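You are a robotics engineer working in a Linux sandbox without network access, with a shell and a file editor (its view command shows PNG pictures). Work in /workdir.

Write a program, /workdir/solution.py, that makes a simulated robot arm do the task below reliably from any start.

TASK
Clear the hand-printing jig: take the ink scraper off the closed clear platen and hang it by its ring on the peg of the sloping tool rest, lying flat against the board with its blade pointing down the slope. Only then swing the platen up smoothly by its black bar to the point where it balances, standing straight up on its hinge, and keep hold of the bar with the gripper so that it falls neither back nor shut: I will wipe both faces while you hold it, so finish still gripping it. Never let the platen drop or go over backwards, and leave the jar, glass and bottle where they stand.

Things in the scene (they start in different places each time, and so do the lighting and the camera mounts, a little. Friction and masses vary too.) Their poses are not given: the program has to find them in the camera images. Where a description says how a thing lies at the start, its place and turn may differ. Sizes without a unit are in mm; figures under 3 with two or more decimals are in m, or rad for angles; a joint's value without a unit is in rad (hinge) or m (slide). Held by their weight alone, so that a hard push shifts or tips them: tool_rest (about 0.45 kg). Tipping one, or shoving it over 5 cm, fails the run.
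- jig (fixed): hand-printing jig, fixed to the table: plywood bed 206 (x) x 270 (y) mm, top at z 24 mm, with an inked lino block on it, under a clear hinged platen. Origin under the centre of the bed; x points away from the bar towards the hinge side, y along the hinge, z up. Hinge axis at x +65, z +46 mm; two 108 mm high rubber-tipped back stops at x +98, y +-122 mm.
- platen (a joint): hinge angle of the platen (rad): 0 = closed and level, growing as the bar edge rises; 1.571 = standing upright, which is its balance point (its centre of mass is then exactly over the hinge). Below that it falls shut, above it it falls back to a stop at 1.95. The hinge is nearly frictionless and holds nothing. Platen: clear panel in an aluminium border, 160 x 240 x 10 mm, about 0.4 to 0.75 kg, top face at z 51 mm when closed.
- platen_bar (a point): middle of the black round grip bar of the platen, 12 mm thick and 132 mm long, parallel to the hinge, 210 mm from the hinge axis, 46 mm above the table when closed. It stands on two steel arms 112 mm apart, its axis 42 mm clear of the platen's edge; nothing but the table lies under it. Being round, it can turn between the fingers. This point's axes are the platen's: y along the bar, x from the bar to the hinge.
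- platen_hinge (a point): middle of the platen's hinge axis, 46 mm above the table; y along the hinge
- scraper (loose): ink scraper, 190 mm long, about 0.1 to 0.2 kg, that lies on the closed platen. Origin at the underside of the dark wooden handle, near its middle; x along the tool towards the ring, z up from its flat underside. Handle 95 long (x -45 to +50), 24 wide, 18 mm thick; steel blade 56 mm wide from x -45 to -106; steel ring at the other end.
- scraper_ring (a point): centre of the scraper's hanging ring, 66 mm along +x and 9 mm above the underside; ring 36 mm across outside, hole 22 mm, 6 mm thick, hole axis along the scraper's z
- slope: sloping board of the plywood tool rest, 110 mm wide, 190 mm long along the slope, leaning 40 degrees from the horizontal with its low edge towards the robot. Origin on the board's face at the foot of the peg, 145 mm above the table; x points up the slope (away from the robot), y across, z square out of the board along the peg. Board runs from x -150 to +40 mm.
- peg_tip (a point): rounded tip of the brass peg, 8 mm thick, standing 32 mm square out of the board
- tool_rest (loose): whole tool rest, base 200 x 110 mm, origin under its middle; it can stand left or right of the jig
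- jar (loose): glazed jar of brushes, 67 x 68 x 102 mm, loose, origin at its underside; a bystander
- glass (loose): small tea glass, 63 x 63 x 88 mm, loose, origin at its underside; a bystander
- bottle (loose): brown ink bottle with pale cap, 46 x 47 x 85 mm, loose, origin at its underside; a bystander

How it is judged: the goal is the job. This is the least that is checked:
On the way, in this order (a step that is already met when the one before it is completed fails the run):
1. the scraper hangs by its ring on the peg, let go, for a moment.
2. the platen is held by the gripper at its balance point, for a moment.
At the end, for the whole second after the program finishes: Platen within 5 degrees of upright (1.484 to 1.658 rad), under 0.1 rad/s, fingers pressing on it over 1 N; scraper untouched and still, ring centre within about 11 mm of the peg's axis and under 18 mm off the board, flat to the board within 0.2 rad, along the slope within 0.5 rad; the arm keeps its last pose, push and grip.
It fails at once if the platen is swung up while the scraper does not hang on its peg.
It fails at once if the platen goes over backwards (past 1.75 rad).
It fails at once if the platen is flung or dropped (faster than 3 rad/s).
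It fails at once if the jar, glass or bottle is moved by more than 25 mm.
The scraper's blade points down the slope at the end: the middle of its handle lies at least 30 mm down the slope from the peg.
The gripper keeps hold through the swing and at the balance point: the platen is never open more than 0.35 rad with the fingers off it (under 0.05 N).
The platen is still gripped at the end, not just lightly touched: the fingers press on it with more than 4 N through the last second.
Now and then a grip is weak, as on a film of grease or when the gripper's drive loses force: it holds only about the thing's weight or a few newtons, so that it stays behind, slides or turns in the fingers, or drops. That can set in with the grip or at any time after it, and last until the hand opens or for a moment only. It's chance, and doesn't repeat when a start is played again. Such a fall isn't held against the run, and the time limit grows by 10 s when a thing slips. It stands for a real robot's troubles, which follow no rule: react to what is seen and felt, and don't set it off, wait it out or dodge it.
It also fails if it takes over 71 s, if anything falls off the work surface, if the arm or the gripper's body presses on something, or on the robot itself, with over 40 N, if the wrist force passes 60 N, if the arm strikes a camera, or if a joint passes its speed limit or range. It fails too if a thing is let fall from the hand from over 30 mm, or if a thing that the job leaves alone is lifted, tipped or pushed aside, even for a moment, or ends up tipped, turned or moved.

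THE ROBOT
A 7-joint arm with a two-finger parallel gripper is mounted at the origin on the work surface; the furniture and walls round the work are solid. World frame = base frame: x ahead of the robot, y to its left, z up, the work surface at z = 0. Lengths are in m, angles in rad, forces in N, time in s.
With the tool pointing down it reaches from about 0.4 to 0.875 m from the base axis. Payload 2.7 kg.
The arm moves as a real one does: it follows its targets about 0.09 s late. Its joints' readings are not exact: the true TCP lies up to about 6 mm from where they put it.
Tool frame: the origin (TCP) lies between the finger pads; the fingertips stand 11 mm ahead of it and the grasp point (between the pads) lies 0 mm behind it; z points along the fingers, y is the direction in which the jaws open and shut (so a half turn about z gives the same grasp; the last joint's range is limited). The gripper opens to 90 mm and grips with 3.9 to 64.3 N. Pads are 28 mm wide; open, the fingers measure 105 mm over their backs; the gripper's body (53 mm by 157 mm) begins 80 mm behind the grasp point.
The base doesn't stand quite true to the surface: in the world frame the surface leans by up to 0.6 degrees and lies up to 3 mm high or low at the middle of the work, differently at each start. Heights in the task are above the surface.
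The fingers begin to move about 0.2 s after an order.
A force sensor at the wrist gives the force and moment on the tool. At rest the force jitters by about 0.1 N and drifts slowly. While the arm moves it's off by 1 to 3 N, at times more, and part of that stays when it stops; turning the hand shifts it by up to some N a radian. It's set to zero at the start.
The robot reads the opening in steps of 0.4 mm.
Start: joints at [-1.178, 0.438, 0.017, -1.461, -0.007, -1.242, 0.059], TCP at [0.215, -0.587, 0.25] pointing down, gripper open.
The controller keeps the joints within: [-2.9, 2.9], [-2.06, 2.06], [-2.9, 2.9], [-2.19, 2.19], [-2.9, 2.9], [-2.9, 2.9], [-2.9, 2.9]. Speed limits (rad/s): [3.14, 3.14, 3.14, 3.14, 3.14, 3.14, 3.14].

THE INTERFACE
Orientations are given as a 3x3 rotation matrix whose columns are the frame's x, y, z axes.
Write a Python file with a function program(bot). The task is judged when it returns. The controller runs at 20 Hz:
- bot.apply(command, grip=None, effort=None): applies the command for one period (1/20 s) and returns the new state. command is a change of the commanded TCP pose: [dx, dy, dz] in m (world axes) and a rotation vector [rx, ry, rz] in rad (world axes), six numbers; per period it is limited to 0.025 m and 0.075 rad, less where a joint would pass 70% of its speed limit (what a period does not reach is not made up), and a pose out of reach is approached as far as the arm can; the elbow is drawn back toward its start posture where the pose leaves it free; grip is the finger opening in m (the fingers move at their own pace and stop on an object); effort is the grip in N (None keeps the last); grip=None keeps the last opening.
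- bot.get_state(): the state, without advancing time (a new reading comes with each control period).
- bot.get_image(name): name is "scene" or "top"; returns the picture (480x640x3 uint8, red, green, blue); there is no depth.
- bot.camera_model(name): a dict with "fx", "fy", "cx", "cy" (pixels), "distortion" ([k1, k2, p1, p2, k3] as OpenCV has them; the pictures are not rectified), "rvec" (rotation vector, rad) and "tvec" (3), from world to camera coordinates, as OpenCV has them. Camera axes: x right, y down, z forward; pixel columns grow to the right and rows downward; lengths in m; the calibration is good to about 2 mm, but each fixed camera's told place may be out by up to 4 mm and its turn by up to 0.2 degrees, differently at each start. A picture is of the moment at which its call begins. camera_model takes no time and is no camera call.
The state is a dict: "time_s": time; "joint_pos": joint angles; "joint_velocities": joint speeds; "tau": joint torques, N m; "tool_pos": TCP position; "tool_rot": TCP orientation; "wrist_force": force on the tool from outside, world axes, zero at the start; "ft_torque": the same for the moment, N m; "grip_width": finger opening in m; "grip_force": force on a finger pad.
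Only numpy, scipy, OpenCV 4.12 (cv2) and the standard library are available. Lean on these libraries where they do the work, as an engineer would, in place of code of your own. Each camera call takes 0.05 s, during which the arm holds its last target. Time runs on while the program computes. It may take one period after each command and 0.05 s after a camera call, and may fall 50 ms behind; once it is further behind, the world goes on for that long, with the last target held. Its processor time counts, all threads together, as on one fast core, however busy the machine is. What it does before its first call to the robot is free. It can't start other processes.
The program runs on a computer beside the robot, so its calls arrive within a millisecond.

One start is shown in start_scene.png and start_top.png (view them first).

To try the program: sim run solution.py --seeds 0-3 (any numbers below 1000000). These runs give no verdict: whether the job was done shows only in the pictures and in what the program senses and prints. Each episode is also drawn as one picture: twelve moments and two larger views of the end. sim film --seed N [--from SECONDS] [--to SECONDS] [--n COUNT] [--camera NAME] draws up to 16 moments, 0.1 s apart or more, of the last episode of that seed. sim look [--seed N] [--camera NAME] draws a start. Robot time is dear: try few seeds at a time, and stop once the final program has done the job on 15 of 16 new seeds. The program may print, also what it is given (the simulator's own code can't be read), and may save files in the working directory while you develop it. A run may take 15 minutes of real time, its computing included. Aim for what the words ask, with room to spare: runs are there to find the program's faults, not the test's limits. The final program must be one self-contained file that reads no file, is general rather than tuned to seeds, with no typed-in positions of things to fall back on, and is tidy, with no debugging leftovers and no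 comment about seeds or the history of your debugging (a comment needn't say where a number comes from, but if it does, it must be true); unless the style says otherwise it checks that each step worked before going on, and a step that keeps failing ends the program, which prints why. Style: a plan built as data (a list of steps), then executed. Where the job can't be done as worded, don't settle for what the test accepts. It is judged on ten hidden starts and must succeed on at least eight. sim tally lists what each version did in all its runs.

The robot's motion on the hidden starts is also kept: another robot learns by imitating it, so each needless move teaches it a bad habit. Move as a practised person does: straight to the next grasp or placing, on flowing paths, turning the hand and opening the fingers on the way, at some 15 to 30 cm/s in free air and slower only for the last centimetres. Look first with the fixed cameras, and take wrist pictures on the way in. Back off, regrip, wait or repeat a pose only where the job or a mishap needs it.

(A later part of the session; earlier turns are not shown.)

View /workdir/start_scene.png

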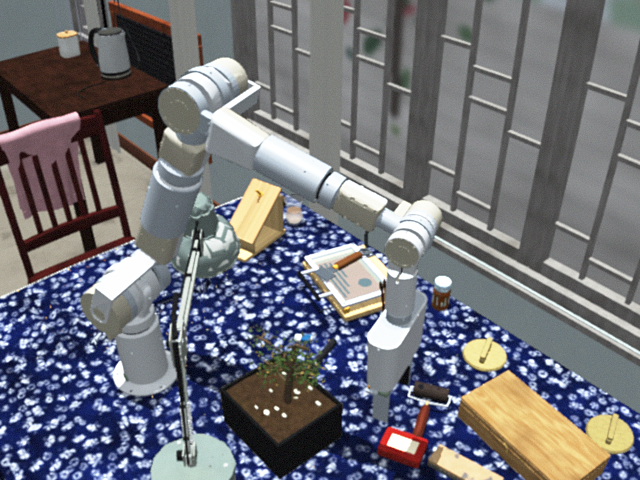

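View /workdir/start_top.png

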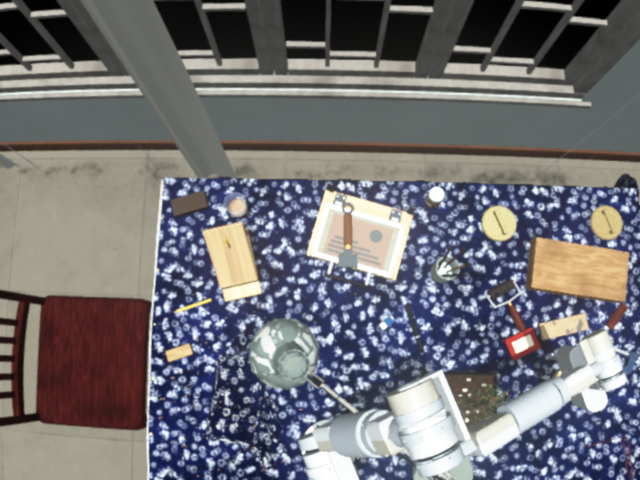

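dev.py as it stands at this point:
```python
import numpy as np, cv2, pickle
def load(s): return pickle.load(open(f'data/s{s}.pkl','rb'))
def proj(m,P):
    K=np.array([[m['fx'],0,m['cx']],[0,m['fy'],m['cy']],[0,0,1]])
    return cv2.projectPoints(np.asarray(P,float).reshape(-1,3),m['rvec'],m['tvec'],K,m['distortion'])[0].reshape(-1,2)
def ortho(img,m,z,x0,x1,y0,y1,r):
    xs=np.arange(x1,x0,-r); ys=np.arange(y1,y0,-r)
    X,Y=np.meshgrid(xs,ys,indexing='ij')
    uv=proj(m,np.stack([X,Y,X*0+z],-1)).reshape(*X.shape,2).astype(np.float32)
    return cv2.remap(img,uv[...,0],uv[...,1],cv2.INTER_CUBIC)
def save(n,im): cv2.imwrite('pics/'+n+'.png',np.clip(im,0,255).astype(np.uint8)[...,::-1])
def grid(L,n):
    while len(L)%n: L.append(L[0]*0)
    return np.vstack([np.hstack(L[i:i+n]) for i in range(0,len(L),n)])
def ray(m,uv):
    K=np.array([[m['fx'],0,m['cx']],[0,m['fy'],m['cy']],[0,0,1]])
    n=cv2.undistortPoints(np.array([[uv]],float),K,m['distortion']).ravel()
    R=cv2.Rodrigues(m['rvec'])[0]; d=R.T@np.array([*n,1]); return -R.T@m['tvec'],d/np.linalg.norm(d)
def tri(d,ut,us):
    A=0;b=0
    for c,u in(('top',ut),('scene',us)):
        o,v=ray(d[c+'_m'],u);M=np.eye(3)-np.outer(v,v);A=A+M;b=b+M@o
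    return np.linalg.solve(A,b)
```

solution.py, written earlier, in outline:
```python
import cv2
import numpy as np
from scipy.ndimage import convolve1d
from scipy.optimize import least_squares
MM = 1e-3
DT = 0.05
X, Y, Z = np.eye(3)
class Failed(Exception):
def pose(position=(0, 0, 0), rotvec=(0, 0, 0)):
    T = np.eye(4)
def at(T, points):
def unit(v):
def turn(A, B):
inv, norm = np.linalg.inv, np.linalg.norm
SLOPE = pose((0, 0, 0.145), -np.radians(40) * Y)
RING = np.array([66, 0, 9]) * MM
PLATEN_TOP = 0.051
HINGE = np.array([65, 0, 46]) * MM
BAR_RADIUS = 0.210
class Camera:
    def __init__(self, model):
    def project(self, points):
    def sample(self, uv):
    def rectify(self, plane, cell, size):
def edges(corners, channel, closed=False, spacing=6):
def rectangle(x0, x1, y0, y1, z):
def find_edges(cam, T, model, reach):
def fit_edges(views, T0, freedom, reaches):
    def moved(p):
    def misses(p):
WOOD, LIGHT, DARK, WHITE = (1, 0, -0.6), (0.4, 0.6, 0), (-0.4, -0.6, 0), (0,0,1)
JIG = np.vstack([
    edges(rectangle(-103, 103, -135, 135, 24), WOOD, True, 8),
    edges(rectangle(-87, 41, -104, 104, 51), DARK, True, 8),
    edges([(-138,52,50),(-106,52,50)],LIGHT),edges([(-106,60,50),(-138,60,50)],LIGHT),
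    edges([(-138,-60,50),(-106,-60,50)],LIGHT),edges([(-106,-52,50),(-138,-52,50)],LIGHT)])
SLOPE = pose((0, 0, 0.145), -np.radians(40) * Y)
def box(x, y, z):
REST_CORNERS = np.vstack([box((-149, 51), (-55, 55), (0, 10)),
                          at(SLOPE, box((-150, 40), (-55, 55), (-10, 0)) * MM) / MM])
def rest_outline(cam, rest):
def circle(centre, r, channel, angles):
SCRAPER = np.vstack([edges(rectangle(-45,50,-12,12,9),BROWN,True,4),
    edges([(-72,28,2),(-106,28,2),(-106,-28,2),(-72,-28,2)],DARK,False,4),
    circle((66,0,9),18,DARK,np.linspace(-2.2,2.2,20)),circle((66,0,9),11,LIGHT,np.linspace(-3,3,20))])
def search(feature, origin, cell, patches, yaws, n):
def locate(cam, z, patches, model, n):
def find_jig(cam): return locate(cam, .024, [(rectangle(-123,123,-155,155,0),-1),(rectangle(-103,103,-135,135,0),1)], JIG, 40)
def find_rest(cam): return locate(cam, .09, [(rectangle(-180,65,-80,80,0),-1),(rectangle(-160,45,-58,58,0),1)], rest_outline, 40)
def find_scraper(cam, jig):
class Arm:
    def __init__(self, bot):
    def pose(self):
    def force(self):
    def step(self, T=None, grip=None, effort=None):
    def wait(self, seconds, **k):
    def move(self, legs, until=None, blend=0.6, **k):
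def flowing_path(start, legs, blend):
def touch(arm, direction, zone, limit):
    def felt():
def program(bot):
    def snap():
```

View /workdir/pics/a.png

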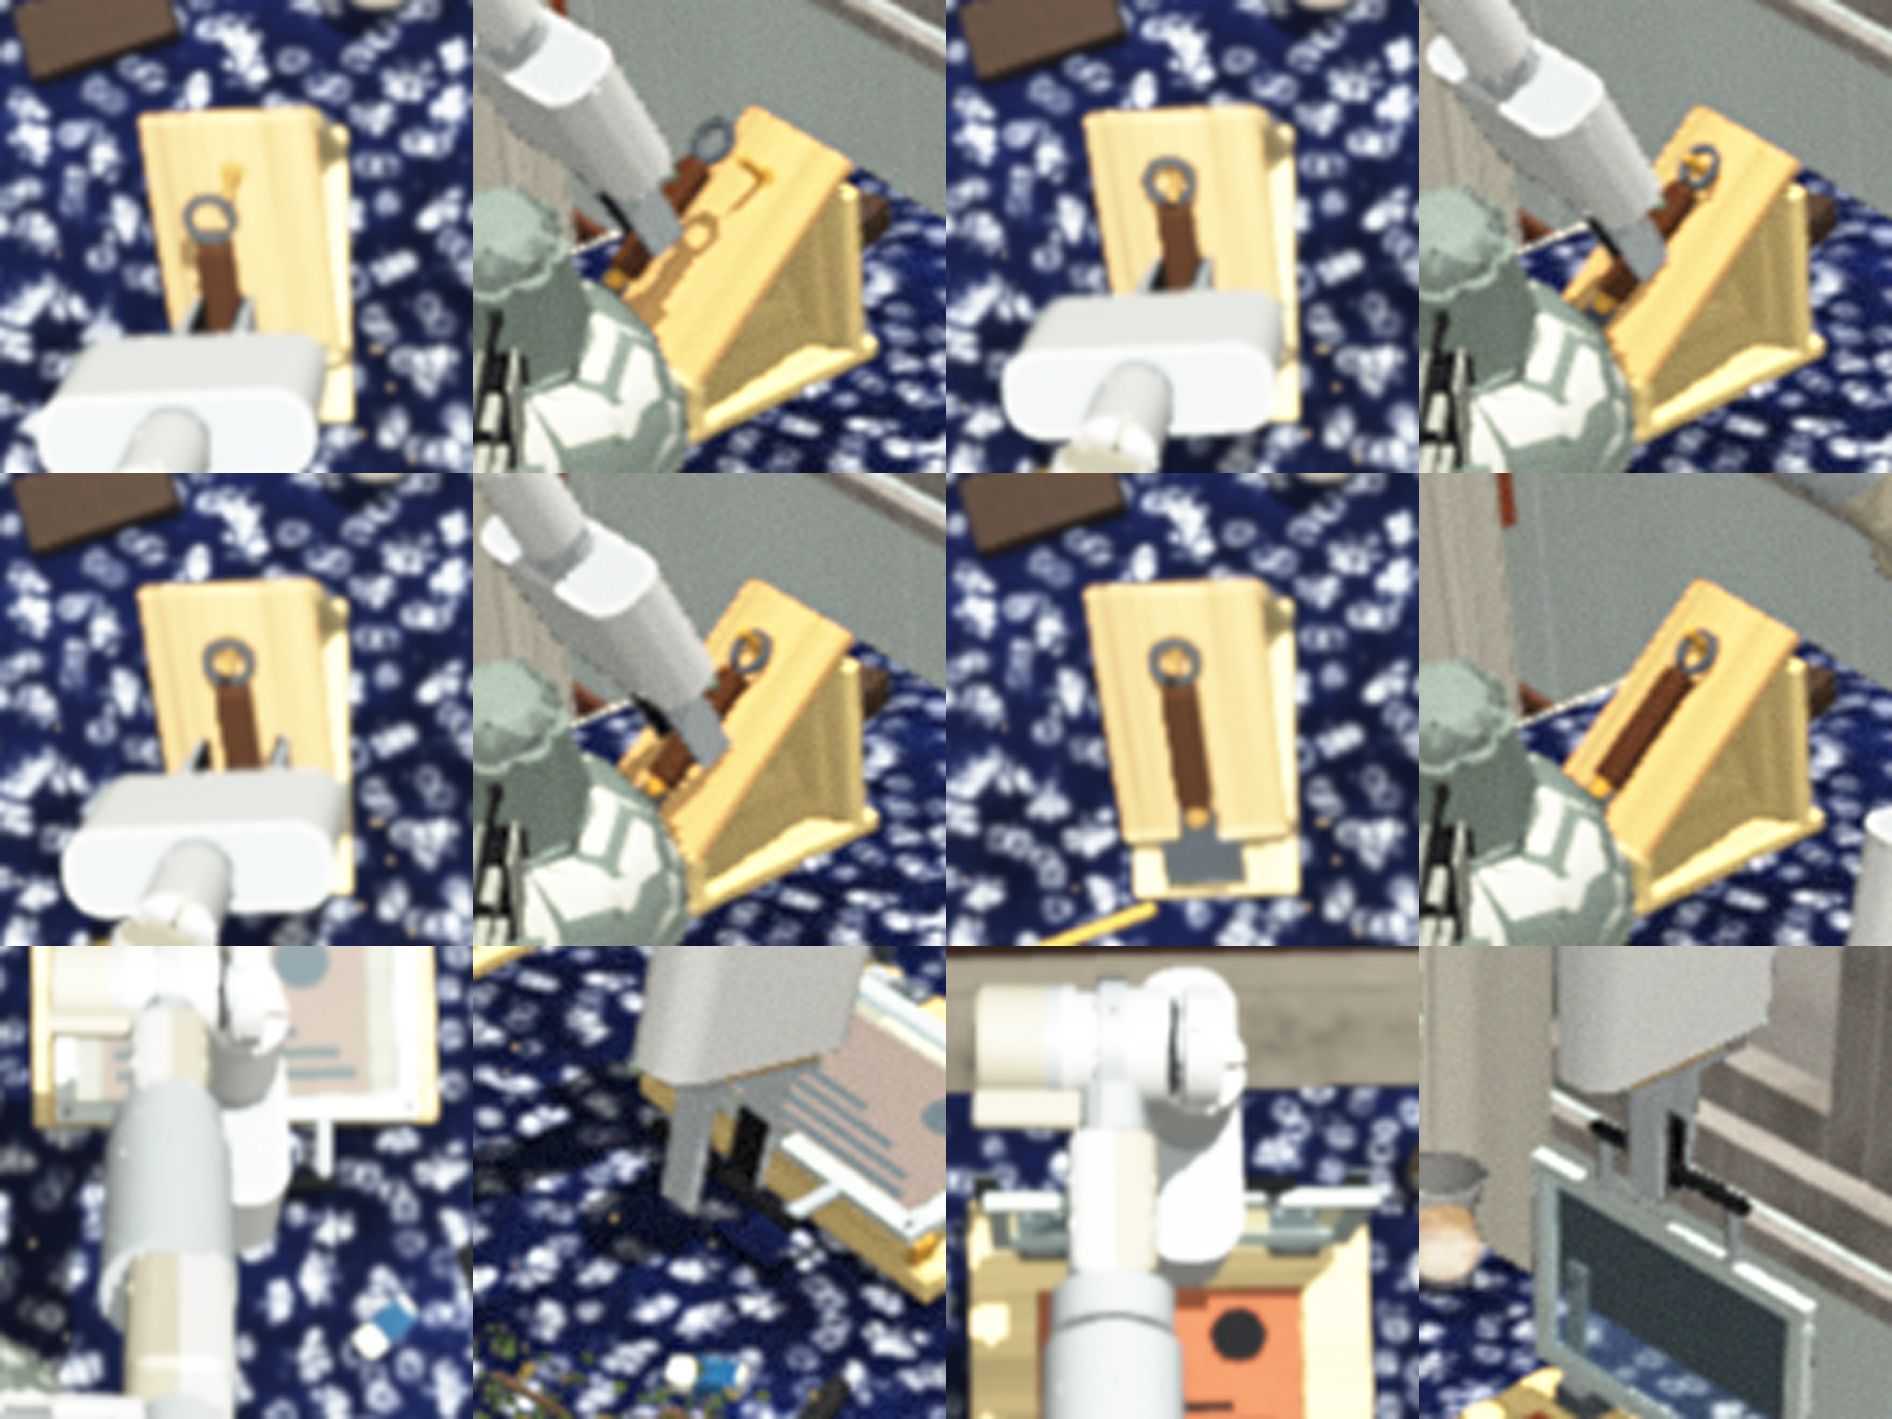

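```bash
cd /workdir; cat > kin.py <<'E'
import pickle,numpy as np
from solution import pose,turn,X,Y,Z,at,SLOPE,inv
from scipy.optimize import least_squares
import itertools
def fk(q,p,sg=(1,1,1,-1,1,-1,1),all=False):
    T=np.eye(4);L=[]
    off=[(0,0,0),(p[0],0,p[1]),(0,p[2],0),(p[3],0,p[4]),(p[5],p[6],0),(p[7],0,p[8]),(p[9],p[10],0)]
    for i in range(7): T=T@pose(off[i],sg[i]*q[i]*(Z,Y)[i%2]);L.append(T)
    T=T@pose((0,0,p[11]),p[12]*Z)
    return L+[T] if all else T
if __name__=='__main__':
    np.set_printoptions(precision=4,suppress=True,linewidth=200)
    S=[l[3] for l in pickle.load(open('data/r1.pkl','rb'))['log'][::8]]
    def P(s):
        T=pose(s['tool_pos']);T[:3,:3]=s['tool_rot'];return T
    best=min((sum(np.linalg.norm(turn(fk(s['joint_pos'],[0]*12+[a],sg),P(s))) for s in S[::5]),sg,a) for sg in itertools.product((1,-1),repeat=7) for a in (0,np.pi/2,np.pi,-np.pi/2))
    print(best)
    r=least_squares(lambda p:np.r_[np.concatenate([(fk(s['joint_pos'],p,best[1])-P(s))[:3].ravel() for s in S]),1e-3*p[:12]],[0.]*12+[best[2]])
    print(r.x,np.abs(r.fun).max()); pickle.dump((r.x,best[1]),open('data/kin.pkl','wb'))
E
python3 kin.py; cat > k2.py <<'E'
from kin import *
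np.set_printoptions(precision=2,suppress=True,linewidth=200)
p,sg=pickle.load(open('data/kin.pkl','rb'))
def ik(T):
    q0=np.array([np.arctan2(T[1,3],T[0,3]),.4,0,-1.7,0,-1,0])
    r=least_squares(lambda q:np.r_[(fk(q,p,sg)-T)[:3].ravel(),.01*q[2]],q0);return r.x,np.abs(r.fun).max().round(3)
for lean in (15,20,25,30):
  G=pose((-0.003,0,.016),np.radians(lean)*Y)@pose(rotvec=np.pi*X)
  for x,y,a in((.571,.318,1),(.474,-.368,-12),(.474,-.368,-35),(.48,-.3,-15),(.52,.22,5)):
    print(lean,x,y,[ik(pose((x,y,dz),np.radians(a)*Z)@SLOPE@pose((-.066,0,h))@G)[0][3].round(2).item() for h,dz in ((0,0),(.04,0),(.04,.06))])
  print('pick',ik(pose((.66,.1,.051))@G),ik(pose((.66,.1,.2))@G))
E
python3 k2.py
```

```bash
cd /workdir; for s in $(seq 12 51); do sim look --seed $s --camera top; done > looks.log; python3 -c "
from dev import *
import re
F=re.findall(r'/workdir/\S+png',open('looks.log').read())
save('a',grid([cv2.imread(f)[160:400,140:520,::-1] for f in F],5))"
```

View /workdir/pics/a.png

```text
(np.float64(0.0), (1, 1, 1, -1, 1, -1, 1), 3.141592653589793)
[ 0.      0.2588  0.0707  0.      0.4993 -0.     -0.0598  0.      0.4342 -0.     -0.0437  0.3207  3.1416] 0.0004993284324602413
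15 0.571 0.318 [-2.06, -2.08, -2.01]
15 0.474 -0.368 [-2.08, -2.11, -2.05]
15 0.474 -0.368 [-2.21, -2.23, -2.16]
15 0.48 -0.3 [-2.2, -2.23, -2.17]
15 0.52 0.22 [-2.32, -2.33, -2.25]
pick (array([ 0.18,  0.83,  0.  , -1.26,  0.05, -1.31,  0.16]), np.float64(0.0)) (array([ 0.18,  0.71,  0.  , -1.11,  0.05, -1.57,  0.17]), np.float64(0.0))
20 0.571 0.318 [-1.99, -2.01, -1.94]
20 0.474 -0.368 [-2.04, -2.07, -2.0]
20 0.474 -0.368 [-2.14, -2.17, -2.09]
20 0.48 -0.3 [-2.16, -2.19, -2.12]
20 0.52 0.22 [-2.23, -2.25, -2.17]
pick (array([ 0.17,  0.89, -0.  , -1.16,  0.06, -1.43,  0.15]), np.float64(0.0)) (array([ 0.17,  0.78, -0.  , -1.02,  0.06, -1.69,  0.17]), np.float64(0.0))
25 0.571 0.318 [-1.91, -1.93, -1.86]
25 0.474 -0.368 [-2.0, -2.02, -1.96]
25 0.474 -0.368 [-2.07, -2.1, -2.03]
25 0.48 -0.3 [-2.11, -2.13, -2.06]
25 0.52 0.22 [-2.15, -2.17, -2.1]
pick (array([ 0.17,  0.95, -0.  , -1.06,  0.07, -1.56,  0.15]), np.float64(0.0)) (array([ 0.17,  0.84,  0.  , -0.92,  0.07, -1.81,  0.17]), np.float64(0.0))
30 0.571 0.318 [-1.83, -1.86, -1.79]
30 0.474 -0.368 [-1.95, -1.97, -1.9]
30 0.474 -0.368 [-1.99, -2.03, -1.96]
30 0.48 -0.3 [-2.05, -2.08, -2.01]
30 0.52 0.22 [-2.08, -2.1, -2.03]
pick (array([ 0.16,  1.02, -0.  , -0.96,  0.08, -1.68,  0.15]), np.float64(0.0)) (array([ 0.16,  0.91, -0.  , -0.82,  0.09, -1.93,  0.17]), np.float64(0.0))
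```

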